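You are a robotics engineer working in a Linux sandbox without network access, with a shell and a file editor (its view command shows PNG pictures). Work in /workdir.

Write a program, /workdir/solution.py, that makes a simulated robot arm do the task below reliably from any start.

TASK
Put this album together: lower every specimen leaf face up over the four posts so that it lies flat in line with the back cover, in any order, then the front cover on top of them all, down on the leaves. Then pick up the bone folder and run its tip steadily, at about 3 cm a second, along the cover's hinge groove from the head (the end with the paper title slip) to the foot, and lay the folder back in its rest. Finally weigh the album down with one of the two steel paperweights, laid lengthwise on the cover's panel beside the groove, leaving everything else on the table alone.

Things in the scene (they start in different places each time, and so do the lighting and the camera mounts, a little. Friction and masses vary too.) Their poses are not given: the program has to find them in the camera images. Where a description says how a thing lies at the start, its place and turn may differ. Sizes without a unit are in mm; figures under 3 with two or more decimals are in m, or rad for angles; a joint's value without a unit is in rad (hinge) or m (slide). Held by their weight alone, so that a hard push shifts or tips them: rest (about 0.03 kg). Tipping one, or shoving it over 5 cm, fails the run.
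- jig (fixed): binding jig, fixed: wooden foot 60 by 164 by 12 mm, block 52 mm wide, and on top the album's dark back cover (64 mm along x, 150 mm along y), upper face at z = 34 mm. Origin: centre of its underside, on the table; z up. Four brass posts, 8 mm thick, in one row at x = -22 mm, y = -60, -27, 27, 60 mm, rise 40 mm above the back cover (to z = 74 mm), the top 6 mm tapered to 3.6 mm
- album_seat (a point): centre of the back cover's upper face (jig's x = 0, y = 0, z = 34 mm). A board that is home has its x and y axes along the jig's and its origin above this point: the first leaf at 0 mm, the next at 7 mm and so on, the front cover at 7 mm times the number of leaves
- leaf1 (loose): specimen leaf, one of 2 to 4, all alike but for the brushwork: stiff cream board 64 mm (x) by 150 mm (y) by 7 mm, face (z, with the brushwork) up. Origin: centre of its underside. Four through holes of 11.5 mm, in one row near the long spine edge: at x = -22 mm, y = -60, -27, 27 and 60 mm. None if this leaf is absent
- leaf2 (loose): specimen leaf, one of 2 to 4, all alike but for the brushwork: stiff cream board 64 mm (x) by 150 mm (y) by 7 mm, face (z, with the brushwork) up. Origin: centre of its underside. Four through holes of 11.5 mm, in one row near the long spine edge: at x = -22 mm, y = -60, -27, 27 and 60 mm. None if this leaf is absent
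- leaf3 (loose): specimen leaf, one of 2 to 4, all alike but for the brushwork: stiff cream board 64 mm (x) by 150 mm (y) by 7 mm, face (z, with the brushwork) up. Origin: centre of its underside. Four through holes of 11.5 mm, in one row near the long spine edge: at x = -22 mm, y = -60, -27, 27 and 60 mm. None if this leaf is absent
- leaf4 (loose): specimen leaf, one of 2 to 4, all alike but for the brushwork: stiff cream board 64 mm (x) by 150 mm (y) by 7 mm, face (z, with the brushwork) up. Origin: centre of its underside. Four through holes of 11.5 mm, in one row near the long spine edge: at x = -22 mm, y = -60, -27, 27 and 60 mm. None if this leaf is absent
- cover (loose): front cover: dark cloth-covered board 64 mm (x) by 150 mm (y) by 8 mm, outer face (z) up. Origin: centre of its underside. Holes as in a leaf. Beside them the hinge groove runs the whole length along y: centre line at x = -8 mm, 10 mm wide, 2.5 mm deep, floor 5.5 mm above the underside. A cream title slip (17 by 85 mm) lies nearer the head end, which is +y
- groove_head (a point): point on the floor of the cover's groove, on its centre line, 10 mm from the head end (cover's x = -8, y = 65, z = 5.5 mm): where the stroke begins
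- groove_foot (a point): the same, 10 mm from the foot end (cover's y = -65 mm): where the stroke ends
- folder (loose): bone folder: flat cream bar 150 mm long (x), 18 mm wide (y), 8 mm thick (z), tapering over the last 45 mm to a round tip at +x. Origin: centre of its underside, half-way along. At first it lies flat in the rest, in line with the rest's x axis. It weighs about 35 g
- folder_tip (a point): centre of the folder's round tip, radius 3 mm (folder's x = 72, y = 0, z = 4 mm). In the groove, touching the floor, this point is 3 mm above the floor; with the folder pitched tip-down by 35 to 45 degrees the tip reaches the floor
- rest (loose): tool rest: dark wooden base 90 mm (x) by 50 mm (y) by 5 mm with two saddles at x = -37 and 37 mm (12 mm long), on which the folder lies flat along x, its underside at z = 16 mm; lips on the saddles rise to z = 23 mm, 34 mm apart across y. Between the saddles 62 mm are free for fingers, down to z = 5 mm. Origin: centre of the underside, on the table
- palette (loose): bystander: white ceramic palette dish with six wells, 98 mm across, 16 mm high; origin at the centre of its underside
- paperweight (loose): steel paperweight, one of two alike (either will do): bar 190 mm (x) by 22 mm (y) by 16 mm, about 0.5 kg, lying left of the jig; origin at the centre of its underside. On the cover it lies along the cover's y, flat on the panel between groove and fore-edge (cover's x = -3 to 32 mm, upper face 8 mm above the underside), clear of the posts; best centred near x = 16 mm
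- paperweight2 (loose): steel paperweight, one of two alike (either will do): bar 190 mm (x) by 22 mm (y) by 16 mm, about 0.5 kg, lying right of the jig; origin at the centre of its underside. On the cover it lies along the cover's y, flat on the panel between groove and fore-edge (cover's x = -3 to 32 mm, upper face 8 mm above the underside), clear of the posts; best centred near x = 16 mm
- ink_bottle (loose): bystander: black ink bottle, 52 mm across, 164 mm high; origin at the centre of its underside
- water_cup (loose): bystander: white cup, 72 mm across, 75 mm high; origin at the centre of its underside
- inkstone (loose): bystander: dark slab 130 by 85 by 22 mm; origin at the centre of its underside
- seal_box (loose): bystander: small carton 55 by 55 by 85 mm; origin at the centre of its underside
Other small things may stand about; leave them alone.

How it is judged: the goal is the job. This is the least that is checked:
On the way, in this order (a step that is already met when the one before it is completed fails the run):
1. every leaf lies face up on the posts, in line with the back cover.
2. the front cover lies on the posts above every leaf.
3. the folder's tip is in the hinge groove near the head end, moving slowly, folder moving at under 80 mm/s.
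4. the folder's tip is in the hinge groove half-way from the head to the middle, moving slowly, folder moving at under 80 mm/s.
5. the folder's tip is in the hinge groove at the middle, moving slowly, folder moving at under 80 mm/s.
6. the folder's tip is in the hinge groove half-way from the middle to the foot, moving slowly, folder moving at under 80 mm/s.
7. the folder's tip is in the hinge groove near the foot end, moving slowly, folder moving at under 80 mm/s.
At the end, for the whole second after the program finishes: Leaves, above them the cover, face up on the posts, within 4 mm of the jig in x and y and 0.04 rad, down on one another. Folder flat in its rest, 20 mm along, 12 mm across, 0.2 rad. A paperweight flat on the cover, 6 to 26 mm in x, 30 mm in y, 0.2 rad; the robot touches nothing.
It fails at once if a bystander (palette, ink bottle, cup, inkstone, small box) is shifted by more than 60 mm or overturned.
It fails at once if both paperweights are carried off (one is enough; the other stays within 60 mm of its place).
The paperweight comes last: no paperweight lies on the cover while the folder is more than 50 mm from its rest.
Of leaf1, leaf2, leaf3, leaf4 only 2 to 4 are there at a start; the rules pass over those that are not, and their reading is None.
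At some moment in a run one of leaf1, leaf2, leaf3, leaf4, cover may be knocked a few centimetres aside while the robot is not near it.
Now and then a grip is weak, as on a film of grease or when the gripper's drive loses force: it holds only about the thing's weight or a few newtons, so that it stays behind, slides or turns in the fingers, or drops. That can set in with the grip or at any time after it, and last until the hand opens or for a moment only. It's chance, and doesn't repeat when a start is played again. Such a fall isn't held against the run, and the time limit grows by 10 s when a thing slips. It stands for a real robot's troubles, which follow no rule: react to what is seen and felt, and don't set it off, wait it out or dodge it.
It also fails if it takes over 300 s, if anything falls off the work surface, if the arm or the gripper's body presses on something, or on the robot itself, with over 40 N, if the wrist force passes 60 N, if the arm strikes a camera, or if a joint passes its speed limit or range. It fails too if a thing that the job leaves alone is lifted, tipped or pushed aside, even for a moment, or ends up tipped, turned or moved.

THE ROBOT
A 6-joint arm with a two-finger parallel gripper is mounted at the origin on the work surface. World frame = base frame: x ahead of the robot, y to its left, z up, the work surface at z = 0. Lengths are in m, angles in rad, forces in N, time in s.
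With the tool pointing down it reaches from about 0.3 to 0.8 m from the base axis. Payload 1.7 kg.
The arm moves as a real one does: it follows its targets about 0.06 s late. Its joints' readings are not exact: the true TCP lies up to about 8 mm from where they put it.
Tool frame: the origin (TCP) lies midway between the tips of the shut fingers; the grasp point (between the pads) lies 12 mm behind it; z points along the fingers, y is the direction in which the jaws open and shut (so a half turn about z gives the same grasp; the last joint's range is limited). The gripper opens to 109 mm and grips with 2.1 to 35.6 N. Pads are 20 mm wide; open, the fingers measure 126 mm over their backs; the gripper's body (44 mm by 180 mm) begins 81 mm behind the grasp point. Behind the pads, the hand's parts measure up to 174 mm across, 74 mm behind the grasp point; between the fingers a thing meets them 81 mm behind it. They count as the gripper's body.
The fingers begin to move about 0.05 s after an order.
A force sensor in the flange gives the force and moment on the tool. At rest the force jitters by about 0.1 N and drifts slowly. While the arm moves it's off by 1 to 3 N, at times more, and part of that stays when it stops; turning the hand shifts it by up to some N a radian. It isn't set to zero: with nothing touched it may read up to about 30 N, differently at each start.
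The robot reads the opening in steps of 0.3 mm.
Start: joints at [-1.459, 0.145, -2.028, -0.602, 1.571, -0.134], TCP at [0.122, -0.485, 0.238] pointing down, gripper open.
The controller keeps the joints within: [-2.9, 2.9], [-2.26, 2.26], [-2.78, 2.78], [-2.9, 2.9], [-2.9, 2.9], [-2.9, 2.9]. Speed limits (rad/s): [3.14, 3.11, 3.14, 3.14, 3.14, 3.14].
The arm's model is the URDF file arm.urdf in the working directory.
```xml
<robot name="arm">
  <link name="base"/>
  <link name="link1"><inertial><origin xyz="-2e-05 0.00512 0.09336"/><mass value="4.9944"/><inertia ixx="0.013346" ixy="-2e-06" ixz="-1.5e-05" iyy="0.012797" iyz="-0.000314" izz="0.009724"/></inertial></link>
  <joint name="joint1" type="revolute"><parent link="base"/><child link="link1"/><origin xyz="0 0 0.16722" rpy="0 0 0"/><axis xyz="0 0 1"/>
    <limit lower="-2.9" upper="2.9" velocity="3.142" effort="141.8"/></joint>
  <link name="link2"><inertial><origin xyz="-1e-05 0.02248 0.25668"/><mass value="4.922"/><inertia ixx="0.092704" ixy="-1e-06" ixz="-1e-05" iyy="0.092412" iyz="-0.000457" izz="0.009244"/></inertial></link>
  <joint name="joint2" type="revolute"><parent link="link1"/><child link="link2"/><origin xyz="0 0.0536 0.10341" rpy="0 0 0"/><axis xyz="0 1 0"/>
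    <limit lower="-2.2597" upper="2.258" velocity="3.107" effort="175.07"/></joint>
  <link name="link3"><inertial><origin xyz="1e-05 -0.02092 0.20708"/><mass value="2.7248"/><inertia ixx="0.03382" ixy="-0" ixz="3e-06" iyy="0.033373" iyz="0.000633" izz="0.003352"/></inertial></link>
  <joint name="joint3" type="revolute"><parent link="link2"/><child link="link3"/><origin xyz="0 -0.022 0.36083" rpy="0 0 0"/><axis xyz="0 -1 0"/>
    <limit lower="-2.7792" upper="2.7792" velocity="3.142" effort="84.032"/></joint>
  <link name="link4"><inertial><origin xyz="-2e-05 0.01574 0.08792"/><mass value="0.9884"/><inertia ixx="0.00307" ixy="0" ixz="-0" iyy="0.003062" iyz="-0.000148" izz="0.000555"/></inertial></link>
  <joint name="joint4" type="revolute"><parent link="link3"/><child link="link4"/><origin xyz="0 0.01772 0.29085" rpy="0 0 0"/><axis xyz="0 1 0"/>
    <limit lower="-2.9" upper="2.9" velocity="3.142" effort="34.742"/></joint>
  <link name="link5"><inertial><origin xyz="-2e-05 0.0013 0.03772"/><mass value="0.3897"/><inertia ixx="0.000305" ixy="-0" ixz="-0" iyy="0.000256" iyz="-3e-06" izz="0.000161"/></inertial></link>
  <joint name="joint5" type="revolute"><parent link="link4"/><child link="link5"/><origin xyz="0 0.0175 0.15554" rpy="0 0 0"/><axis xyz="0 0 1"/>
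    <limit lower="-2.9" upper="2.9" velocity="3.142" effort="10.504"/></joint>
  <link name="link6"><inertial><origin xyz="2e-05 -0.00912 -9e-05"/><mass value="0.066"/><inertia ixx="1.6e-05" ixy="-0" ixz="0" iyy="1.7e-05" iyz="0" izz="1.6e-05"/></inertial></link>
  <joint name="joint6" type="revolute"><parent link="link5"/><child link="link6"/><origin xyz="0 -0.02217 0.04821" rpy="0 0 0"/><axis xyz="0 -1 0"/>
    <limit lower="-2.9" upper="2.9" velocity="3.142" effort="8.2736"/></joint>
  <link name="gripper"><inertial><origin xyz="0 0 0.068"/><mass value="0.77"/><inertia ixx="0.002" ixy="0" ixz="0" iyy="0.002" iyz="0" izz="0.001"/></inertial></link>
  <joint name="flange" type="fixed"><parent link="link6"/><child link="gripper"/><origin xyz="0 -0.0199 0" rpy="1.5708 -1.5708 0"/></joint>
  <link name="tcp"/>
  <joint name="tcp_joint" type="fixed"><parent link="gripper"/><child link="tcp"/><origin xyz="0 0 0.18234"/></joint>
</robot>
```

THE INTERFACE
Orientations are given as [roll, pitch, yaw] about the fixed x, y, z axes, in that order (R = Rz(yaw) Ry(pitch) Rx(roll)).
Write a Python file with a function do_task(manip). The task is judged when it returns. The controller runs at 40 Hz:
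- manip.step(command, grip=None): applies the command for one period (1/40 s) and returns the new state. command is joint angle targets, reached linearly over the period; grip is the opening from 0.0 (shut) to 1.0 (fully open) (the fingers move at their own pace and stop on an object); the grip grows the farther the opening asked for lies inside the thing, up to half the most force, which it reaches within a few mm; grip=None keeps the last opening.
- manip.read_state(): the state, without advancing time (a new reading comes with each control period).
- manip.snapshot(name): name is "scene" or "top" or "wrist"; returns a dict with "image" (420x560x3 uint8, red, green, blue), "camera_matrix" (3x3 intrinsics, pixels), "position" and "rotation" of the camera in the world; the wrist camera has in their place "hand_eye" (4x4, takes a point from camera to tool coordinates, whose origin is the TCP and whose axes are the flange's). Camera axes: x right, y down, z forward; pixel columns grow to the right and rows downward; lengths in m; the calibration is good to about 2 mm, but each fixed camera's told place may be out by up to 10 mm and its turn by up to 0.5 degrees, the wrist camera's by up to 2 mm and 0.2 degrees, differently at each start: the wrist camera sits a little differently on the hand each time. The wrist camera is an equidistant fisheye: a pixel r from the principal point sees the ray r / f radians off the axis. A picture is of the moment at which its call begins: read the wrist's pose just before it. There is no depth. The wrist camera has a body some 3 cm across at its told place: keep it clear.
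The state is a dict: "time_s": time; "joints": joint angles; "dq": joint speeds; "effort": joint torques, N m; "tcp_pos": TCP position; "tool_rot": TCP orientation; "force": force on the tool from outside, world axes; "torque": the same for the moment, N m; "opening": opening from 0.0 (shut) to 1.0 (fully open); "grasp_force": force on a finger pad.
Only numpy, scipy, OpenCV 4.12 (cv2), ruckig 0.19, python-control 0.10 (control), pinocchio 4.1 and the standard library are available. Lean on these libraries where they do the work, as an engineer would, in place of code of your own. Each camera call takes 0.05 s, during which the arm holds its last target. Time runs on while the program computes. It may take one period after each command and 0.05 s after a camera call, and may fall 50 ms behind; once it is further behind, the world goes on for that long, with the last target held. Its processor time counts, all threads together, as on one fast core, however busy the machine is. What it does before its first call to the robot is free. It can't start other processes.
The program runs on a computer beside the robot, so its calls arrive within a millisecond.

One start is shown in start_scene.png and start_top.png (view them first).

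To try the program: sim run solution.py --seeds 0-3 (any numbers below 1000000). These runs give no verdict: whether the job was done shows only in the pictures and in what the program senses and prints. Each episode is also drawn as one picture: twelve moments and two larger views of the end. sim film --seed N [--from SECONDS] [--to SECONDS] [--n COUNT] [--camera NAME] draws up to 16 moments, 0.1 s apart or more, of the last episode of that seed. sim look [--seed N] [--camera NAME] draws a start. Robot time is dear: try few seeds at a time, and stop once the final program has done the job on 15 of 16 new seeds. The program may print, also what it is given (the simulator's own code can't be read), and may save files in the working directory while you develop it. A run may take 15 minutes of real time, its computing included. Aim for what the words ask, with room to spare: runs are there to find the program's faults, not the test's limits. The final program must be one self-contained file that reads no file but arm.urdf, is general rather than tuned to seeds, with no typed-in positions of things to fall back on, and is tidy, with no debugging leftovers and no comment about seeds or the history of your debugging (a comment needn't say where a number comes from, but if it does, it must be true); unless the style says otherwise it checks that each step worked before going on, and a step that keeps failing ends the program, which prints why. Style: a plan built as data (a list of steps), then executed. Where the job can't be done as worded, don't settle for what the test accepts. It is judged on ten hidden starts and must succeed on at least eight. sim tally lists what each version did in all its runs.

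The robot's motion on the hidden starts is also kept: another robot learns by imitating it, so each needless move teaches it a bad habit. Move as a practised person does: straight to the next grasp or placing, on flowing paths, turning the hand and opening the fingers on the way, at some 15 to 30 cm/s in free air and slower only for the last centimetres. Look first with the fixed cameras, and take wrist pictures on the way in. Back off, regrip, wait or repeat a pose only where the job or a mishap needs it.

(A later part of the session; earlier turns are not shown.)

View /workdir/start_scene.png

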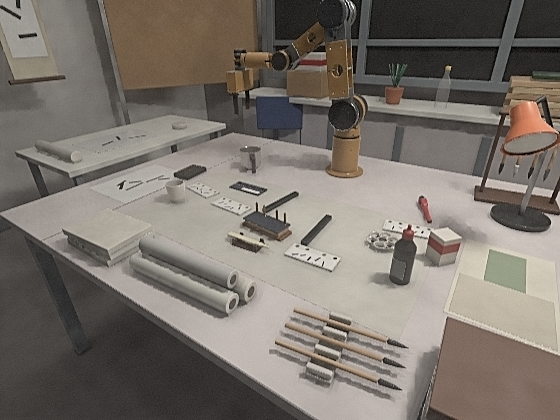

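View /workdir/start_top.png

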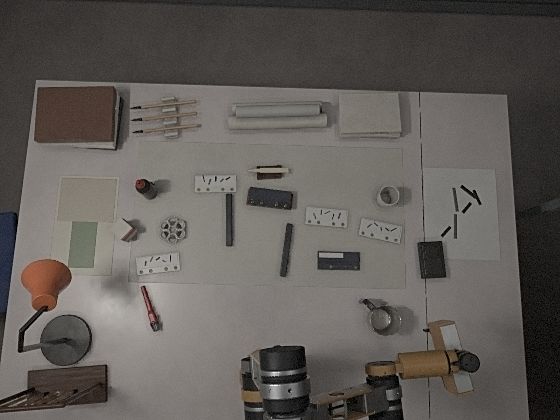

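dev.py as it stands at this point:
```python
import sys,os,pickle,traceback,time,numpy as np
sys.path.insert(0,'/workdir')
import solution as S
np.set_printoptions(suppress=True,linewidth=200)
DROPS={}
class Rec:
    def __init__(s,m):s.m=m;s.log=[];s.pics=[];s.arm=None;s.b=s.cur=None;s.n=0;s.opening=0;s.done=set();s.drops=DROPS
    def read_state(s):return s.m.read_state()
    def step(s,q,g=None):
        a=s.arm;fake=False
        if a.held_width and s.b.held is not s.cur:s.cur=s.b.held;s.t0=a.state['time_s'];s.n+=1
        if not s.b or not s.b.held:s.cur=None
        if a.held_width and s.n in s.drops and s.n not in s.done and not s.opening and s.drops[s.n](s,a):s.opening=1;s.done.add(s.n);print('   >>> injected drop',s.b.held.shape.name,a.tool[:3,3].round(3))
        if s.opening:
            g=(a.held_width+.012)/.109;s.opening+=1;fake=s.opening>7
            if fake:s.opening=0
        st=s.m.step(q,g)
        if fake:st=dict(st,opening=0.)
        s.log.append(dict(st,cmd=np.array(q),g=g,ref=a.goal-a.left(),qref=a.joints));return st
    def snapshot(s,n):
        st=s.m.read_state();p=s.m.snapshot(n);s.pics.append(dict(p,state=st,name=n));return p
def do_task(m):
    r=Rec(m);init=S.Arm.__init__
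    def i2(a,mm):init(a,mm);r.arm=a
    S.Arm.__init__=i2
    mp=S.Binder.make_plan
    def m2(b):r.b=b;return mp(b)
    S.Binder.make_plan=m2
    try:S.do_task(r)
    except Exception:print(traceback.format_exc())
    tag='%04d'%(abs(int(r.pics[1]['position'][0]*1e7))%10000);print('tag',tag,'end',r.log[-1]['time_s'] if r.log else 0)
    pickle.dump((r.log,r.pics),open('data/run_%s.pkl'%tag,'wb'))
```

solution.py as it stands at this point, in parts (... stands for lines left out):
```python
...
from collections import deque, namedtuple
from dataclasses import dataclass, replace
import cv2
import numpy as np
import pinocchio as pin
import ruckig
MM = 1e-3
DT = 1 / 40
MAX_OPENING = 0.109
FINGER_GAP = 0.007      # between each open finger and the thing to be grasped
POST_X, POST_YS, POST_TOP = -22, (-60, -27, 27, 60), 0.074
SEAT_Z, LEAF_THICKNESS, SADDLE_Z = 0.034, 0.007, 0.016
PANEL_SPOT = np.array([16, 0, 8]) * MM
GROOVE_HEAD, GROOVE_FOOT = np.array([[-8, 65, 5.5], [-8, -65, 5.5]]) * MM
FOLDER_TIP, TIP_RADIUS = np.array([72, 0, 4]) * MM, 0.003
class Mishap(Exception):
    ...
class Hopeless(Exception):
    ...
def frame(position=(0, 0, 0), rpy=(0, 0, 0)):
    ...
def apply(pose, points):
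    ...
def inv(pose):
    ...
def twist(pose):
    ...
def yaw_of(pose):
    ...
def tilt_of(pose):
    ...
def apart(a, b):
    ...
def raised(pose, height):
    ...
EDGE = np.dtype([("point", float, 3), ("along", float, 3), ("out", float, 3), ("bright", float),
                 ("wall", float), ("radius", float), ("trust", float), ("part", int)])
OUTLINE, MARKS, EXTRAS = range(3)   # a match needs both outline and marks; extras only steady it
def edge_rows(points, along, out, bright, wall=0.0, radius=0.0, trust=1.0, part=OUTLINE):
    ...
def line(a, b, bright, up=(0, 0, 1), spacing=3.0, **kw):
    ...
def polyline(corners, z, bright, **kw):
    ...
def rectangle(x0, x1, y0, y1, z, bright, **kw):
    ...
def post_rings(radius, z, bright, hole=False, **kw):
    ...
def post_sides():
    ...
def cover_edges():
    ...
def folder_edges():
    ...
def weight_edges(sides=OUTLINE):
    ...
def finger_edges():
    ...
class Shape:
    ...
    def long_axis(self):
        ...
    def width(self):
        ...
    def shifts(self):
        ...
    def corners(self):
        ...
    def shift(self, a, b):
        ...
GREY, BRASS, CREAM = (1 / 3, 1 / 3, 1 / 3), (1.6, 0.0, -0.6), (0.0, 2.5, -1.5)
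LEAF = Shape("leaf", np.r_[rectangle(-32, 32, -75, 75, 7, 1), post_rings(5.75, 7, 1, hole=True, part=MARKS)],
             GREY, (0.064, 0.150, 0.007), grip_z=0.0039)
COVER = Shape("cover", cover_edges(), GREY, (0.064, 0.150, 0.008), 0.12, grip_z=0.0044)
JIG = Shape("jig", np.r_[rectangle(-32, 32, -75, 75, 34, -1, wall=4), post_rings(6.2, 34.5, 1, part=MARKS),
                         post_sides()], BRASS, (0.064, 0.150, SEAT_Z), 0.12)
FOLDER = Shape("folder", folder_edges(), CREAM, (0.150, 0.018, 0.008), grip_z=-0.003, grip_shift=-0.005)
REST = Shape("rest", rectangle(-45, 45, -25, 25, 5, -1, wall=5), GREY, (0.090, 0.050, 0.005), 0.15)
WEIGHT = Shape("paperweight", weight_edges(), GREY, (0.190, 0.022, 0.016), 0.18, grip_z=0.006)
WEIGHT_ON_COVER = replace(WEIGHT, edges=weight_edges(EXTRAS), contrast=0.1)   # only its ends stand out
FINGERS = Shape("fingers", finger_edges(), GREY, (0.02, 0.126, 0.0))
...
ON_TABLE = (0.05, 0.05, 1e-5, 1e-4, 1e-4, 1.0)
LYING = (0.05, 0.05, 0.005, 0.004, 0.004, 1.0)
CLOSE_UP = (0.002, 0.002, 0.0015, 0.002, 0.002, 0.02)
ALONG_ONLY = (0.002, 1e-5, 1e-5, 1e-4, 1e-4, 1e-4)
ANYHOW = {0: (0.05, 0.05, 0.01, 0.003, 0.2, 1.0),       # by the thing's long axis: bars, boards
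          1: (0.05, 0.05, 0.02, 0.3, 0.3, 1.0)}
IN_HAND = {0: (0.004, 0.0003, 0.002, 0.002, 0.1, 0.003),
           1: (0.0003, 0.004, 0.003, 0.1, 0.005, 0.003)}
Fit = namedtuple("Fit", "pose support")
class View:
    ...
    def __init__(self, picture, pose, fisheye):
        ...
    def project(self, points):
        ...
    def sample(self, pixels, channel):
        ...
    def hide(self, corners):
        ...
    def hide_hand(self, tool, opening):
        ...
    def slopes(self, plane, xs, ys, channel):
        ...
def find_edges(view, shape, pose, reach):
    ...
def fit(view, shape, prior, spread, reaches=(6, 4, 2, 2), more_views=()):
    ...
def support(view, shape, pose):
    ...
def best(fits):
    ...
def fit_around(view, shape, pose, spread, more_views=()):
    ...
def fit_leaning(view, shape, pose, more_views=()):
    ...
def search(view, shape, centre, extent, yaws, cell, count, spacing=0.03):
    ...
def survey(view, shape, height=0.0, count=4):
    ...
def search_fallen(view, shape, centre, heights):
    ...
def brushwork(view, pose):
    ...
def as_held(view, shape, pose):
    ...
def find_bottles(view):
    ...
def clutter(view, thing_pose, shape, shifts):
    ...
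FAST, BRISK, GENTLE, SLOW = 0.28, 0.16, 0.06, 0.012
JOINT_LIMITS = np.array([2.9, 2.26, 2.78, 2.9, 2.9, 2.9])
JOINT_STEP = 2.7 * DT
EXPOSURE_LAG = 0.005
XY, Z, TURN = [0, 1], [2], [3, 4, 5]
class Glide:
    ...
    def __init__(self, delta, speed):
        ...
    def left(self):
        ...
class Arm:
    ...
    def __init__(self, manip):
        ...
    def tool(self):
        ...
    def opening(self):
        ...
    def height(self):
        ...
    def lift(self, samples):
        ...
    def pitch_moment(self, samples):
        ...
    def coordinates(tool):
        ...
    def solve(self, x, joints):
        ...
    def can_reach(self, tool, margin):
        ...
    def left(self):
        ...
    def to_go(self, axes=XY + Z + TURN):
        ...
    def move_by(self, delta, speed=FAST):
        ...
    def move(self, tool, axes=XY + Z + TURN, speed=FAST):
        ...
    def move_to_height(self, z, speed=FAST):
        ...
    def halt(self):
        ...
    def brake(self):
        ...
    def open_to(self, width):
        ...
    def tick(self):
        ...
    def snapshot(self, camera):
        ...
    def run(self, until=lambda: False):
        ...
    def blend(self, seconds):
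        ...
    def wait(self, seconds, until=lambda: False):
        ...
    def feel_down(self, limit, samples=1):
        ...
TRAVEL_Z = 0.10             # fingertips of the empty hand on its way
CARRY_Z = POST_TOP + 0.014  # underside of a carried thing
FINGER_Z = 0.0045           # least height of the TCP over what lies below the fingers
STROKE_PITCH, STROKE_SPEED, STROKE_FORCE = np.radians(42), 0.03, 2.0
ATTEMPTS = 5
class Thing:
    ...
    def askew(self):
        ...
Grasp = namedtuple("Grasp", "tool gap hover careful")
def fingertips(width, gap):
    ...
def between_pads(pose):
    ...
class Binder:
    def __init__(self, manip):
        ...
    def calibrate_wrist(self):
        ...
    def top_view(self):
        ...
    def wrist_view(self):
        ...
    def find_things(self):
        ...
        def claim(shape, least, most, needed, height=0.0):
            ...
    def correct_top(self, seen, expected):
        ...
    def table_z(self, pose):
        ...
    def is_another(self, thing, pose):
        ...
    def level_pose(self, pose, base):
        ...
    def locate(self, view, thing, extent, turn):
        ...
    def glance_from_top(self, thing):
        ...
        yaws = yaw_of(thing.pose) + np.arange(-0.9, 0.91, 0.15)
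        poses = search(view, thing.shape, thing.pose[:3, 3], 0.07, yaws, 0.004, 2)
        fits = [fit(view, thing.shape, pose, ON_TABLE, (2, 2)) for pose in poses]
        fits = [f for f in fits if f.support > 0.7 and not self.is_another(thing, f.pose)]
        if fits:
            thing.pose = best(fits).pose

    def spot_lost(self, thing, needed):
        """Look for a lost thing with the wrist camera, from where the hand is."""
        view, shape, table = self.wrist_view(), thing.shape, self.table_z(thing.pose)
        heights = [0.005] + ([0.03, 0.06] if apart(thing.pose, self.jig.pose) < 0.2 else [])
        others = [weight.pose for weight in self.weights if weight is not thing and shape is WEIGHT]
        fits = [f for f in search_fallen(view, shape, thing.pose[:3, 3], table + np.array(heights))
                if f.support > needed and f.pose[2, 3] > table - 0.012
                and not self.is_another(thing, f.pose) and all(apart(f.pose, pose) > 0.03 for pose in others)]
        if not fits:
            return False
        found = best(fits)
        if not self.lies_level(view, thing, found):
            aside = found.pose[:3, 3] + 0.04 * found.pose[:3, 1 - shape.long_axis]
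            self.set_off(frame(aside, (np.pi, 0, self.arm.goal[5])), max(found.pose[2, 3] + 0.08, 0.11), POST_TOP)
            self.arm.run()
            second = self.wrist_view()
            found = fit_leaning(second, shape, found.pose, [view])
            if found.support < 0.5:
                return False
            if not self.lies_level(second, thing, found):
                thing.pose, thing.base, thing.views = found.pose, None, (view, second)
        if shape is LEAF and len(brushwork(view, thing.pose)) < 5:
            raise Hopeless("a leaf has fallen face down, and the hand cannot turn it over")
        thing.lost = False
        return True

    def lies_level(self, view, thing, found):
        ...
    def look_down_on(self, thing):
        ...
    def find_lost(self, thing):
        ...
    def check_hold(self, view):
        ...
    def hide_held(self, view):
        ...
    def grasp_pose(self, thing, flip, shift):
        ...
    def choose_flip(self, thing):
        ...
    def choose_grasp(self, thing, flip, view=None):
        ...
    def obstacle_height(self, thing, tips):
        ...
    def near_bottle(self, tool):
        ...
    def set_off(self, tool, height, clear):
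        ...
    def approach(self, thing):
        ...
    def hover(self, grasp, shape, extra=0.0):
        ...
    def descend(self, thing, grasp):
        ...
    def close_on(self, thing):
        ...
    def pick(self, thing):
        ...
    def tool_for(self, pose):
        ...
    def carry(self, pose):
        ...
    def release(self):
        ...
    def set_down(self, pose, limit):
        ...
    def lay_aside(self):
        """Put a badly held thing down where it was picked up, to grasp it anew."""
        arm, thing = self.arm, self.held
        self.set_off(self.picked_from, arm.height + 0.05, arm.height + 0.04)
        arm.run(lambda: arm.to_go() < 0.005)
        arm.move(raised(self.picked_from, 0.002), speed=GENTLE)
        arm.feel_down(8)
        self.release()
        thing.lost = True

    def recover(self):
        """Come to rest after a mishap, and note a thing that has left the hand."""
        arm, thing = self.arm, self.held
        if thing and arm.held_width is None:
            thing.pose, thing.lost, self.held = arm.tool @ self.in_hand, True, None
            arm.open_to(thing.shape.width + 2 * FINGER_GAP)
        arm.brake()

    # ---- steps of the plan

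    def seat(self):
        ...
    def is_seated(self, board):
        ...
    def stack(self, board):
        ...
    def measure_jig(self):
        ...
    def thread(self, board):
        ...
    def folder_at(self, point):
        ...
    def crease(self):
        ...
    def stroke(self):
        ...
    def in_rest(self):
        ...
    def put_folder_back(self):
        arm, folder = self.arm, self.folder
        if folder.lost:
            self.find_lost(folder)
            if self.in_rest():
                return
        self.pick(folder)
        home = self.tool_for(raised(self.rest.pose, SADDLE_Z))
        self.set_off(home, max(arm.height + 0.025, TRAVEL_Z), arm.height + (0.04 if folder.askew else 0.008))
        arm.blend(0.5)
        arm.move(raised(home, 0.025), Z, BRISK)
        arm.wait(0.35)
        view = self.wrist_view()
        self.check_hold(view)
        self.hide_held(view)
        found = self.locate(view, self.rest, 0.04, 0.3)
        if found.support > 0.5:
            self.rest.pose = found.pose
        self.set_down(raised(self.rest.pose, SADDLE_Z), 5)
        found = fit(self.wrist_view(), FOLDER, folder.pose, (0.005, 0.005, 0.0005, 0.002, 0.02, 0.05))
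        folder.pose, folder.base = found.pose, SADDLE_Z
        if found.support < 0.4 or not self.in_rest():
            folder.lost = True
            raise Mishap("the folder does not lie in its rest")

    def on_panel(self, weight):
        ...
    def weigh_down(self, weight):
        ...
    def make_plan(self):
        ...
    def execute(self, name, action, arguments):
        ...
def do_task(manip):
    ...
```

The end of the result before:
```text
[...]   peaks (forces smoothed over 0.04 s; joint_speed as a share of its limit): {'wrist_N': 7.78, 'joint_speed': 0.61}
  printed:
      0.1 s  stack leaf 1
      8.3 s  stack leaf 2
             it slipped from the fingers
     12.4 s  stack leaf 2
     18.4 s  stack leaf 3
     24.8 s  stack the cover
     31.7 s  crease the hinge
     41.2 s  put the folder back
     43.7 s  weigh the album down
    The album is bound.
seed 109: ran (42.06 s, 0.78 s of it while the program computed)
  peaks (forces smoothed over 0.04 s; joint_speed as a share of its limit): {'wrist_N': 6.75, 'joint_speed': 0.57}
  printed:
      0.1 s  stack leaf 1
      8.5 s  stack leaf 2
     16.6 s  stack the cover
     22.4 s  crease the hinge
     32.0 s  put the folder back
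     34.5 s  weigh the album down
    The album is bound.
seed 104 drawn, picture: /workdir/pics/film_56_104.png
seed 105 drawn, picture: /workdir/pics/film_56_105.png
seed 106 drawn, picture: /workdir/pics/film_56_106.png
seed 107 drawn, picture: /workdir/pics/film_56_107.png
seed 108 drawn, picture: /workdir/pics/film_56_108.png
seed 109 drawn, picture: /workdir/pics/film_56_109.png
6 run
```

```bash
cd /workdir && sim film --seed 104 --from 30.2 --to 33.6 --n 12 --camera wrist; sim film --seed 107 --from 42 --to 60 --n 16
```

```text
picture: /workdir/pics/part_2_104.png
picture: /workdir/pics/part_3_107.png
```

View /workdir/pics/part_2_104.png

View /workdir/pics/part_3_107.png

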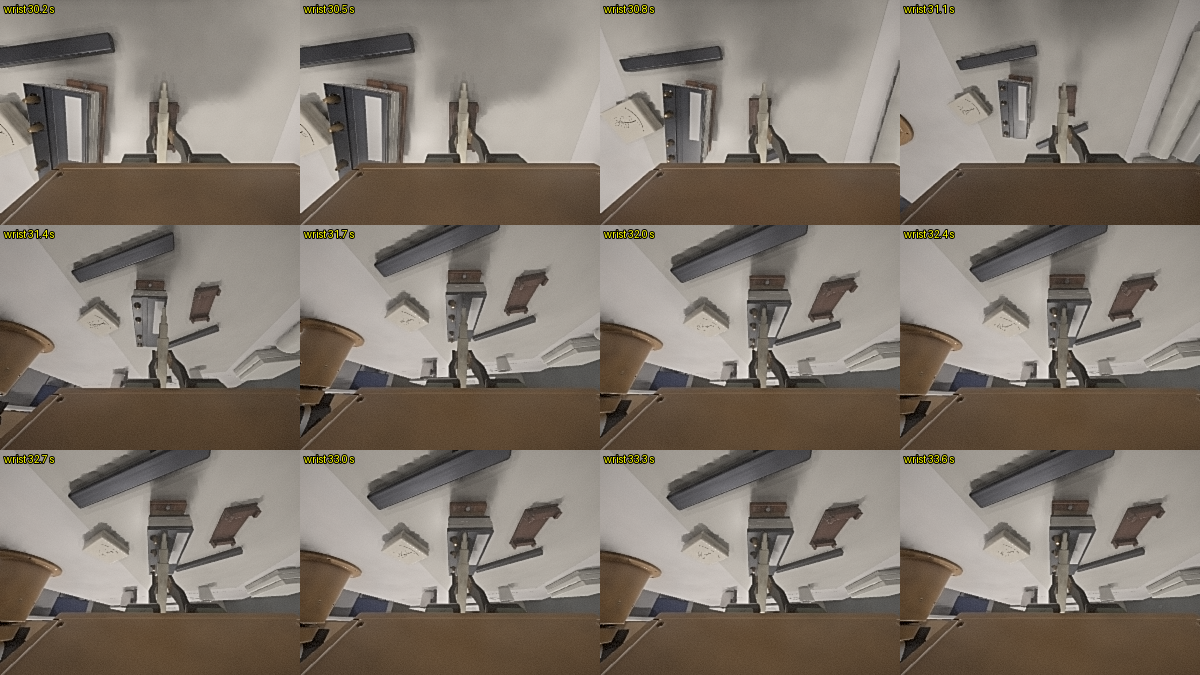

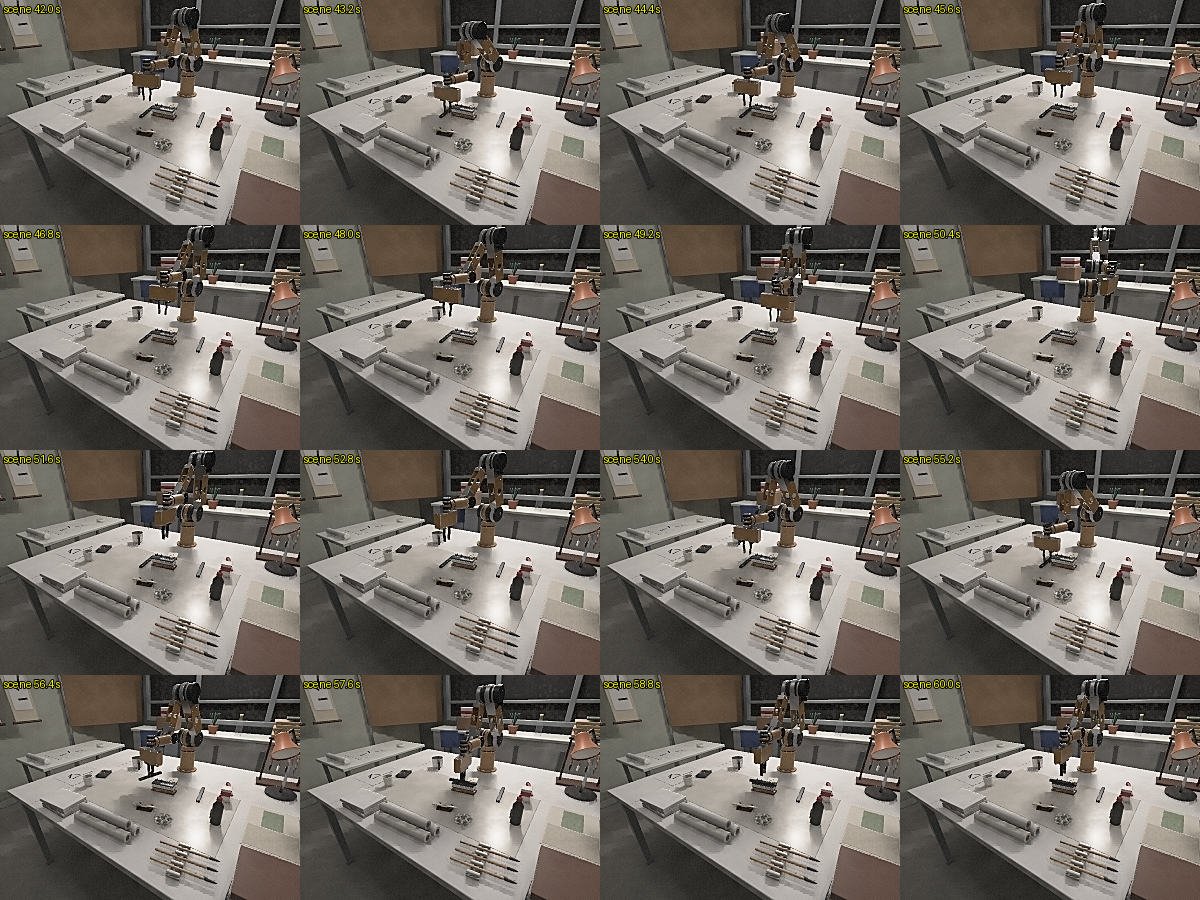

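```bash
cd /workdir && sim film --seed 107 --from 43.3 --to 48.5 --n 8 --camera wrist; sim film --seed 104 --from 31.8 --to 33.3 --n 4 --camera wrist; sim film --seed 107 --from 52.5 --to 53.5 --n 2 --camera wrist; sed -i 's/^import solution as S/import solution_prints as S/' dev.py; sim run dev.py --seeds 104 | tail -50
```

```text
picture: /workdir/pics/part_4_107.png
picture: /workdir/pics/part_5_104.png
picture: /workdir/pics/part_6_107.png
       jig 0.75 [ 0.2  0.3  1.1 -0.4 -0.1  1.5]
       seat False [-0.7  0.   0.1 -0.2  1.3  0.3]
       placed 1.0 [-0.6 -0.  -0.9 -9.6  5.3  0.2]
      8.4 s  stack leaf 2
       look leaf 0.96 [ 0.7 -0.5 -0.1 -1.3  0.5 -5.9] 0.083
       look2 0.8 [ 0.5 -0.9 -0.8  0.3 -0.1  0.9]
       inhand 0.64 [0.1 0.2 0.  0.2 0.1 1. ] 0.0636 17.8
       hold leaf 0.99
       seat False [-0.2 -0.   0.4 -0.1  0.5 -0. ]
       placed 0.98 [-0.2 -0.   0.2 -6.1  4.4 -0.6]
     14.8 s  stack leaf 3
       look leaf 1.0 [ 1.7 -1.6  0.2 -1.8  0.8  7. ] 0.082
       look2 0.69 [ 0.3  0.7 -1.3 -0.2  0.2  0.9]
       inhand 0.69 [ 0.1 -0.1 -0.  -0.2  0.1 -0.8] 0.0636 17.8
       hold leaf 1.0
       seat False [-0.2 -0.   0.2 -0.1  0.6  0.1]
       placed 1.0 [-0.1 -0.2 -0.4  0.7  8.2 -1.1]
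     21.3 s  stack the cover
       look cover 0.89 [ 1.2  1.1  0.2  0.9 -0.2 -0. ] 0.081
       look2 0.94 [ 0.1 -1.1  0.1  0.1 -0.  -0.9]
       inhand 0.97 [ 0.3 -0.  -0.3  0.2 -0.  -1.2] 0.0636 17.8
       hold cover 0.52
       slip? 1.0 [ 0.1  0.  -2.8  5.   1.  -0.5]
       seat False [-0.1  0.   0.4 -0.1  0.3  0.1]
       placed 1.0 [ -0.1  -0.   -0.1 -15.1   1.5  -3.2]
     28.3 s  crease the hinge
       look folder 0.88 [-2.1 -0.1 -0.7 -0.  -0.   1.3] 0.081
       inhand 0.58 [ 1.1 -0.   0.   0.  -0.  -0. ] 0.0178 17.8
       hold folder 0.57
       slip? 0.67 [  0.1   0.1   0.   -0.1 -31.7   0.6]
       cover 0.91 [-1.2 -3.6  0.3  0.9 -0.1 -2.6]
       groove -0.0012
       sunk 0.0023 -0.20507596225433355 1.7891357154813234
       hold folder 0.1
       slip? 0.62 [-2.5  0.2 -1.4 -0.  67.6  0. ]
     37.6 s  put the folder back
       hold folder 0.29
       slip? 0.43 [ -0.4   0.1   0.1  -0.  -40.1   0.4]
       rest 0.9 [-4.3 -2.6 -0.7  0.  -0.  -0.1]
       set down False -0.0001
       folder 0.67 [-0.1 -0.2  0.  -0.  -3.8 -5.1]
     40.3 s  weigh the album down
       look paperweight 0.96 [ 0.1 -0.8 -0.7 -0.   0.  -1.9] 0.085
       inhand 0.97 [-0.2 -0.   0.   0.  -0.  -0. ] 0.0218 17.8
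       set down False -0.0001
       weight 1.0 [ 0.3 -0.3 -1.6 -0.1 -0.2 -1.7]
    The album is bound.
    tag 2537 end 45.8083
seed 104 drawn, picture: /workdir/pics/film_57_104.png
1 run
```

View /workdir/pics/part_4_107.png

View /workdir/pics/part_5_104.png

```bash
cd /workdir && cat plot.py; python3 plot.py 2537 31.5 38
```

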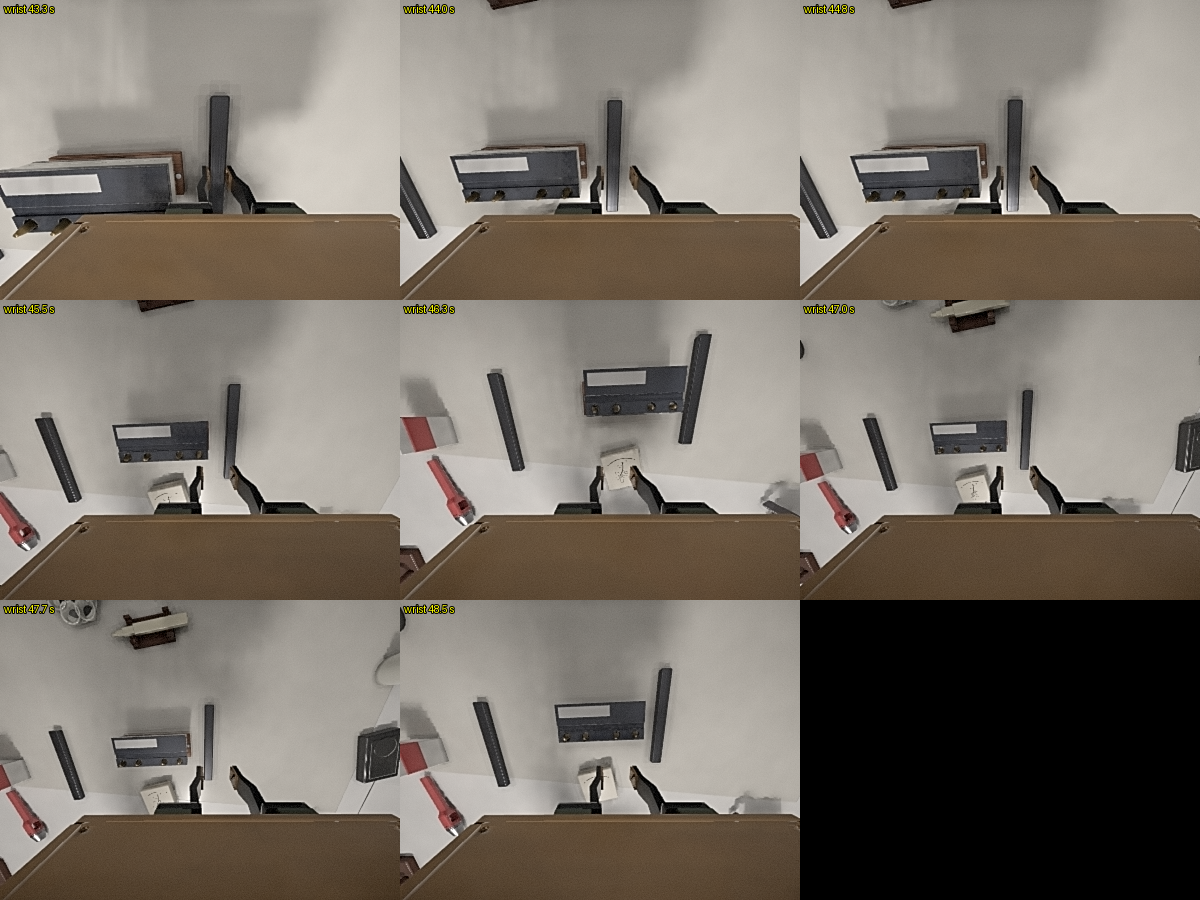

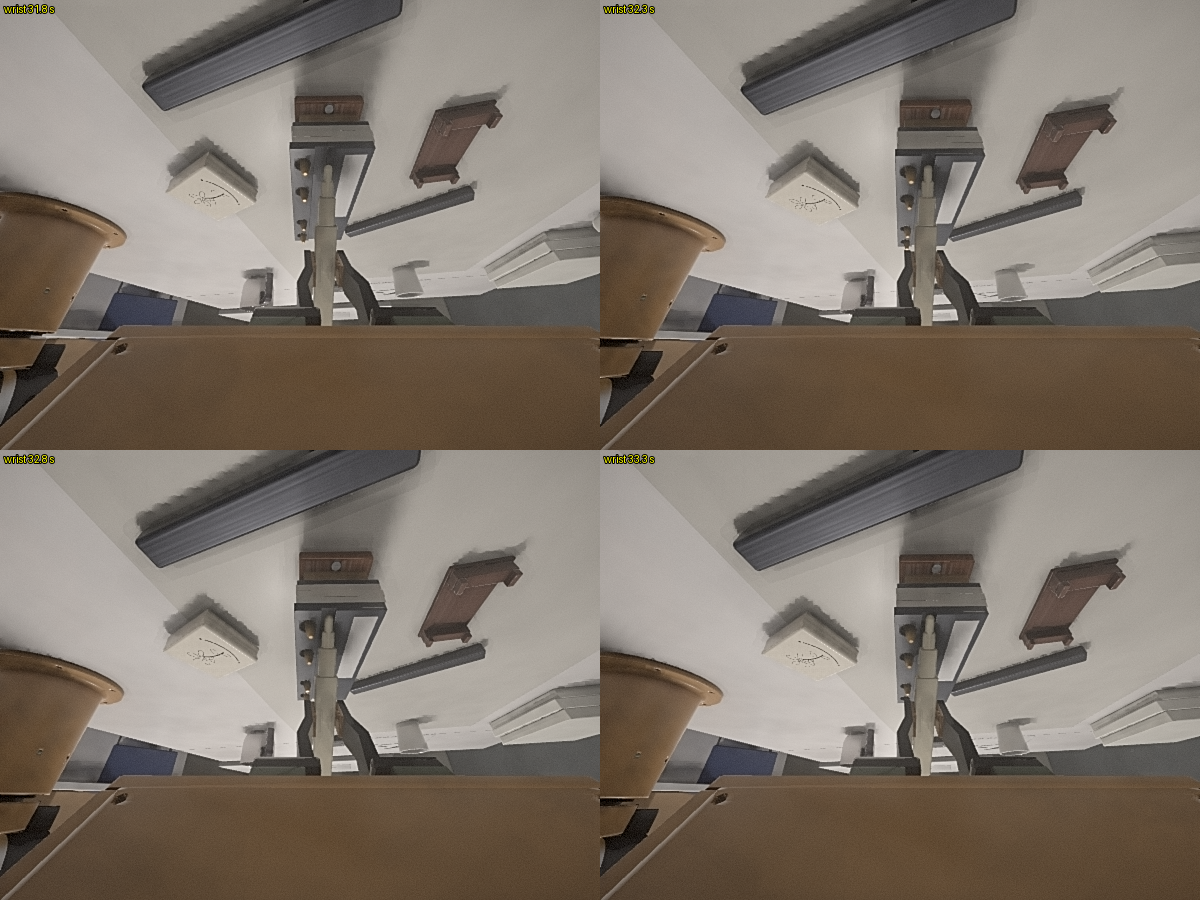

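```text
import pickle,cv2,sys,numpy as np
import matplotlib.pyplot as plt
log,pics=pickle.load(open('data/run_%s.pkl'%sys.argv[1],'rb'))
t0,t1=float(sys.argv[2]),float(sys.argv[3])
log=[s for s in log if t0<=s['time_s']<=t1];A=lambda k:np.array([s[k] for s in log]);t=A('time_s')
f,a=plt.subplots(6,figsize=(18,14),sharex=True)
a[0].plot(t,A('force')-A('force')[0]);P=A('tcp_pos');a[1].plot(t[1:],np.linalg.norm(np.diff(P,axis=0),axis=1)/np.diff(t));a[1].plot(t,P[:,2])
a[2].plot(t,(P-np.c_[[np.interp(t-.06,t,A('ref')[:,k]) for k in range(3)]].T)*1e3);a[2].set_ylim(-3,3)
a[3].plot(t,(A('joints')-np.c_[[np.interp(t-.06,t,A('qref')[:,k]) for k in range(6)]].T)*1e3);a[3].set_ylim(-6,6);a[3].legend('123456')
a[4].plot(t,A('torque')-A('torque')[0]);a[5].plot(t,A('opening'),t,A('grasp_force')/20)
for x in a:x.grid()
f.tight_layout();f.savefig('pics/c.png')
```

```bash
cd /workdir && cat drop1.py; cat dbg.py | head -40; cat > drop3.py <<'E'
import sys
sys.path.insert(0,'/workdir')
import dev
from dev import do_task
for n in range(1,12):
    dev.DROPS[n]=lambda s,a: s.b.held.shape.name in('paperweight','folder') and s.b.held.shape.name not in s.done and not s.done.add(s.b.held.shape.name)
E
sim run drop3.py --seeds 107 | tail -42
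```

```text
import sys;sys.path.insert(0,'/workdir')
import dev,solution as S
from dev import do_task
near=lambda f,d:lambda r,a:S.apart(a.tool,f(r.b))<d and a.height>.06
wt=lambda r,a:min(abs(a.tool[1,3]-w.pose[1,3]) for w in r.b.weights[:2])<.10 and a.height>.07
class D(dict):
    def __contains__(s,k):return True
    def __getitem__(s,k):
        def f(r,a):
            b=r.b;h=b.held;key=id(h)
            if key in s.keys():return False
            n=len(b.stacked);d=S.apart(a.tool,b.jig.pose)
            go={S.LEAF:[wt(r,a),d<.17 and a.height>.07,d<.06 and a.height>.07,d<.004 and a.height<.06][min(n,3)],S.COVER:d<.03 and a.height>.07,
                S.FOLDER:d<.1 and a.height>.09,S.WEIGHT:d<.07 and a.height>.07}[h.shape]
            if go:dict.__setitem__(s,key,1)
            return go
        return f
dev.DROPS=D()
import numpy as np,cv2
def draw(S,v,sh,pose,z=2):
    im=cv2.resize(np.clip(v.image[...,::-1]*(.8+.5*v.clear[...,None]),0,255).astype('u1'),None,fx=z,fy=z,interpolation=cv2.INTER_CUBIC)
    p,g,o,seen=S.find_edges(v,sh,pose,2)
    for (a,b),k,s in zip((v.project(p)+.5)*z-.5,o,seen):
        cv2.circle(im,(int(round(a)),int(round(b))),1,(0,255,0) if abs(k)<1 else (0,0,255) if s else (255,0,0),-1)
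    return im
import pickle
def load(S,tag):
    log,pics=pickle.load(open('data/run_%s.pkl'%tag,'rb'));w=pics[0]
    r=S.fit(S.View(w,w['hand_eye'],True),S.FINGERS,np.eye(4),(.003,.003,.003,1e-4,1e-4,.002),(7,5,3,2,2));H=S.inv(r.pose)@w['hand_eye']
    def view(i):
        p=pics[i];s=p['state'];T=S.frame(s['tcp_pos'],s['tool_rot']);v=S.View(p,T@H,True);v.hide_hand(T,s['opening']*.109);v.tool=T;return v
    return log,pics,view
def ortho(v,pose,z,hx,hy,res=.2):
    a,b=np.meshgrid(np.arange(-hx,hx,res)/1e3,np.arange(hy,-hy,-res)/1e3)
    uv=v.project(np.stack([a,b,0*a+z],-1)@pose[:3,:3].T+pose[:3,3]).astype('f')
    im=cv2.convertScaleAbs(cv2.remap(v.image,uv,None,cv2.INTER_CUBIC)[...,::-1],alpha=1.3);im[::25,::6]=(0,255,0);im[::6,::25]=(0,255,0);return im
       inhand 0.5 [-0.4  0.   0.  -0.   0.   0. ] 0.0178 17.8
       >>> injected drop folder [0.688 0.049 0.006]
             it slipped from the fingers
     30.6 s  crease the hinge
       spot [(0.92, array([ 0.686,  0.054,  0.011, -0.001, -0.13 ,  1.837]))]
       level 0.016 0.6944444444444444
       level 0.0 0.4803921568627451
       askew 0.81 [ 0.687  0.053  0.007 -0.001  0.001  1.825]
       level 0.016 1.0
       look folder 0.94 [-0.3 -0.2  0.   0.   0.  -4.3] 0.082
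       inhand 0.56 [-0.6  0.  -0.  -0.  -0.   0. ] 0.0178 17.8
       hold folder 0.61
       slip? 0.74 [  0.4   0.2   0.2  -0.1 -32.4   0.8]
       cover 0.93 [  1.8  -3.2   0.4   0.7  -0.  -12.3]
       groove -0.0013
       sunk 0.0016 -0.250833256882402 1.9036444493163247
       hold folder 0.26
       slip? 0.39 [ -0.2  -0.   -0.4   0.  111.9  -0.1]
     41.5 s  put the folder back
       hold folder 0.7
       slip? 0.74 [-0.4 -0.1  0.8  0.  46.8 -0.3]
       rest 0.95 [ 5.6 -1.5 -0.8 -0.  -0.  34.1]
       set down True -0.0002
       folder 0.72 [-0.  -0.2  0.1  0.  -0.  -6.8]
     44.2 s  weigh the album down
       look paperweight 0.96 [-0.6 -0.  -0.3 -0.   0.  13.4] 0.085
       inhand 1.0 [-0.2  0.  -0.  -0.   0.   0. ] 0.0218 17.8
       >>> injected drop paperweight [ 0.467 -0.082 -0.   ]
             it slipped from the fingers
     47.5 s  weigh the album down
       spot [(1.0, array([ 0.468, -0.084, -0.016,  0.   , -0.016,  0.113])), (1.0, array([ 0.468, -0.084, -0.015, -0.   , -0.011,  0.112]))]
       level 0.0 0.0
       askew 1.0 [ 0.466 -0.083 -0.01  -0.003  0.072  0.097]
       level 0.0 1.0
       look paperweight 0.91 [ 0.3  0.7  0.  -0.  -0.  -4.5] 0.083
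       inhand 1.0 [ 0.2  0.  -0.  -0.   0.   0. ] 0.0218 17.8
       set down False -0.0005
       weight 1.0 [-0.1 -1.  -0.7  0.  -0.1 -4.9]
    The album is bound.
    tag 8888 end 54.4083
seed 107 drawn, picture: /workdir/pics/film_58_107.png
1 run
```

```bash
cd /workdir && python3 - <<'E'
for fn in ('solution.py','solution_prints.py'):
    s=open(fn).read()
    def r(a,b):
        global s
        assert s.count(a)==1,(a,s.count(a))
        s=s.replace(a,b)
    r('''        arm, thing = self.arm, self.held
        if thing and arm.held_width is None:
            thing.pose, thing.lost, self.held = arm.tool @ self.in_hand, True, None
            arm.open_to(thing.shape.width + 2 * FINGER_GAP)
        arm.brake()
''','''        arm, thing = self.arm, self.held
        if not thing or arm.held_width:
            arm.brake()
            return
        self.held, fell_from = None, arm.tool @ self.in_hand
        arm.open_to(thing.shape.width + 2 * FINGER_GAP)
        arm.brake()
        if not self.stayed_behind(thing):
            thing.pose, thing.lost = fell_from, True
''')
    dbg='        print("   stayed", round(found.support, 2), (twist(inv(thing.pose) @ found.pose) * 1e3).round(1))\n' if 'prints' in fn else ''
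    r('''    def spot_lost(self, thing, needed):
''','''    def stayed_behind(self, thing):
        """Whether a thing that has left the fingers still lies about where it was grasped."""
        if thing.askew:
            return False
        self.arm.wait(0.2)      # until the fingers are out of the way
        found = self.locate(self.wrist_view(), thing, 0.015, 0.1)
'''+dbg+'''        if found.support < 0.75 or thing.shape.shift(found.pose, thing.pose) > 0.015:
            return False
        thing.pose = found.pose
        return True

    def spot_lost(self, thing, needed):
''')
    r('''            self.find_lost(folder)
            if self.in_rest():
                return
''','''            self.find_lost(folder)
        if not self.held and self.in_rest():
            return
''')
    open(fn,'w').write(s)
E
cat > drop3.py <<'E'
import sys
sys.path.insert(0,'/workdir')
import dev
from dev import do_task
for n in range(1,14):
    dev.DROPS[n]=lambda s,a: a.height>s.b.picked_from[2,3]+.002 and s.b.held.shape.name not in s.done and not s.done.add(s.b.held.shape.name)
E
sim run drop3.py --seeds 105,107 | grep -v "look2\|inhand\|hold\|seat\|placed\|slip?"
```

```text
seed 105: ran (51.31 s, 0.71 s of it while the program computed)
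  peaks (forces smoothed over 0.04 s; joint_speed as a share of its limit): {'wrist_N': 6.2, 'joint_speed': 0.47}
  printed:
      0.1 s  stack leaf 1
       look leaf 1.0 [-11.  -16.5  -6.6  -1.3   0.3  16.6] 0.081
       >>> injected drop leaf [ 0.585 -0.193  0.   ]
             it slipped from the fingers
      5.4 s  stack leaf 1
       stayed 0.98 [ 0.6  0.6 -0.1  0.3  0.4  1.6]
       look leaf 1.0 [ 0.  -0.3 -0.   0.  -0.  -0.7] 0.042
       jig 0.79 [-2.5 -3.8  1.6  0.2  0.4  5.7]
     11.2 s  stack leaf 2
       look leaf 1.0 [-5.2 -5.7  2.  -0.6  0.3 16.3] 0.083
       grasp 0.06 [0.    0.    0.004] (0.007, 0.022, False)
     17.8 s  stack the cover
       grasp 2.0 [0.    0.    0.004] (0.007, 0.022, False)
       look cover 0.87 [-5.5 -2.2 -0.1  0.3  0.  12.3] 0.082
       grasp 2.05 [ 0.    -0.     0.004] (0.007, 0.022, False)
       >>> injected drop cover [ 0.564  0.395 -0.   ]
             it slipped from the fingers
     21.7 s  stack the cover
       stayed 0.84 [ 1.1  0.5 -0.4 -0.5 -0.   0.9]
       grasp 2.0 [-0.     0.     0.004] (0.007, 0.022, False)
       look cover 0.88 [-0.1  0.2  0.7  0.4  0.  -0.4] 0.042
       grasp 2.04 [0.    0.    0.004] (0.007, 0.022, False)
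     26.9 s  crease the hinge
       look folder 0.89 [-2.5  2.2 -0.4  0.  -0.  24.8] 0.082
       >>> injected drop folder [0.647 0.03  0.009]
             it slipped from the fingers
     29.6 s  crease the hinge
       stayed 0.94 [ -0.    0.6   0.    0.    0.  -12.5]
       look folder 0.78 [ 0.2  0.1  0.  -0.   0.  -9.1] 0.05
       cover 1.0 [ 0.5 -1.1  1.  -0.6  0.2  0.6]
       groove -0.0023
       sunk 0.0005 -0.1615696570944823 2.523601858099318
     38.8 s  put the folder back
       rest 0.95 [-4.4  5.1 -0.4  0.   0.  -6.5]
       set down True -0.0003
       folder 0.75 [-0.3 -1.2  0.   0.   0.4 -0. ]
     41.0 s  weigh the album down
       look paperweight 0.98 [-1.9 -0.2  2.   0.   0.  16.1] 0.085
       >>> injected drop paperweight [ 0.461 -0.278  0.004]
             it slipped from the fingers
     44.6 s  weigh the album down
       stayed 1.0 [ 0.1  0.8 -0.  -0.  -0.   2.2]
       look paperweight 0.98 [-0.   0.2  0.  -0.  -0.  -1.4] 0.046
       set down True 0.0005
       weight 1.0 [ 0.  -0.3 -1.4  0.   0.2 -2.9]
    The album is bound.
    tag 5295 end 49.9583
seed 107: ran (64.49 s, 0.82 s of it while the program computed)
  peaks (forces smoothed over 0.04 s; joint_speed as a share of its limit): {'wrist_N': 10.61, 'joint_speed': 0.58}
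  printed:
      0.1 s  stack leaf 1
       look leaf 0.99 [ 1.3 17.1 -5.4  2.1  0.5  5.6] 0.081
       grasp 0.05 [0.    0.    0.004] (0.007, 0.022, False)
       >>> injected drop leaf [ 0.629 -0.146  0.001]
             it slipped from the fingers
      5.6 s  stack leaf 1
       stayed 0.99 [ 0.2 -0.1  0.1 -1.8  0.   0.6]
       look leaf 0.99 [-0.  -0.   0.1  0.4  0.1  0.3] 0.042
       jig 0.65 [-1.1 -2.7 -0.7 -0.2 -0.2  9.7]
     11.1 s  stack leaf 2
       look leaf 1.0 [-0.1 -1.4  0.8 -1.4  0.6  1.9] 0.082
     16.9 s  stack leaf 3
       grasp 0.08 [ 0.    -0.032  0.004] (0.007, 0.022, False)
       look leaf 1.0 [-0.9 -1.8  0.9 -0.5  0.6  6.8] 0.081
       grasp 0.13 [-0.    -0.032  0.004] (0.007, 0.022, False)
     23.6 s  stack the cover
       look cover 1.0 [ 2.2  1.8 -0.1  0.5 -0.4  2.2] 0.081
       grasp 0.03 [0.    0.    0.004] (0.007, 0.022, False)
       >>> injected drop cover [ 0.428 -0.367  0.002]
             it slipped from the fingers
     27.6 s  stack the cover
       stayed 0.98 [ 1.  -0.8 -0.1 -0.2  0.2 -0.4]
       look cover 0.98 [-0.   0.1  0.1 -0.   0.1  0.2] 0.044
     33.0 s  crease the hinge
       look folder 0.92 [ 1.   1.  -0.9  0.  -0.   0. ] 0.082
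       >>> injected drop folder [0.689 0.049 0.01 ]
             it slipped from the fingers
     36.1 s  crease the hinge
       stayed 0.89 [ 0.4 -1.7  0.   0.  -0.   3.6]
       look folder 0.89 [ 1.6 -0.1 -0.   0.   0.   0.3] 0.049
             the folder has shifted in the fingers
     40.0 s  crease the hinge
       rest 0.89 [ 5.3 -1.2 -0.9  0.  -0.  34.7]
       set down True 0.0013
       folder 0.53 [ 0.8 -0.1 -0.  -0.  -1.2 -6.8]
       look folder 0.92 [ 3.7  0.3 -1.2  1.8  0.4  5.8] 0.051
       cover 0.92 [ 1.9 -3.7  0.4  0.4  0.  -3.4]
       groove -0.0014
       sunk 0.0008 -0.18773889218345505 2.041396848306123
     51.9 s  put the folder back
       rest 1.0 [ 0.9 -0.2  0.  -0.   0.  13. ]
       set down True -0.0002
       folder 0.61 [-0.  -0.6  0.1  0.  -3.4  3.4]
     54.5 s  weigh the album down
       look paperweight 0.85 [-0.6  0.  -0.4 -0.   0.  14. ] 0.085
       >>> injected drop paperweight [ 0.468 -0.083  0.002]
             it slipped from the fingers
     58.0 s  weigh the album down
       stayed 1.0 [ 0.7 -2.1  0.   0.  -0.  -3.7]
       look paperweight 1.0 [-0.1  0.  -0.   0.  -0.  -0.4] 0.046
       set down False -0.0005
       weight 1.0 [-0.3 -0.9 -1.2 -0.  -0.2 -1.2]
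    The album is bound.
    tag 8888 end 63.05
seed 105 drawn, picture: /workdir/pics/film_60_105.png
seed 107 drawn, picture: /workdir/pics/film_60_107.png
2 run
```

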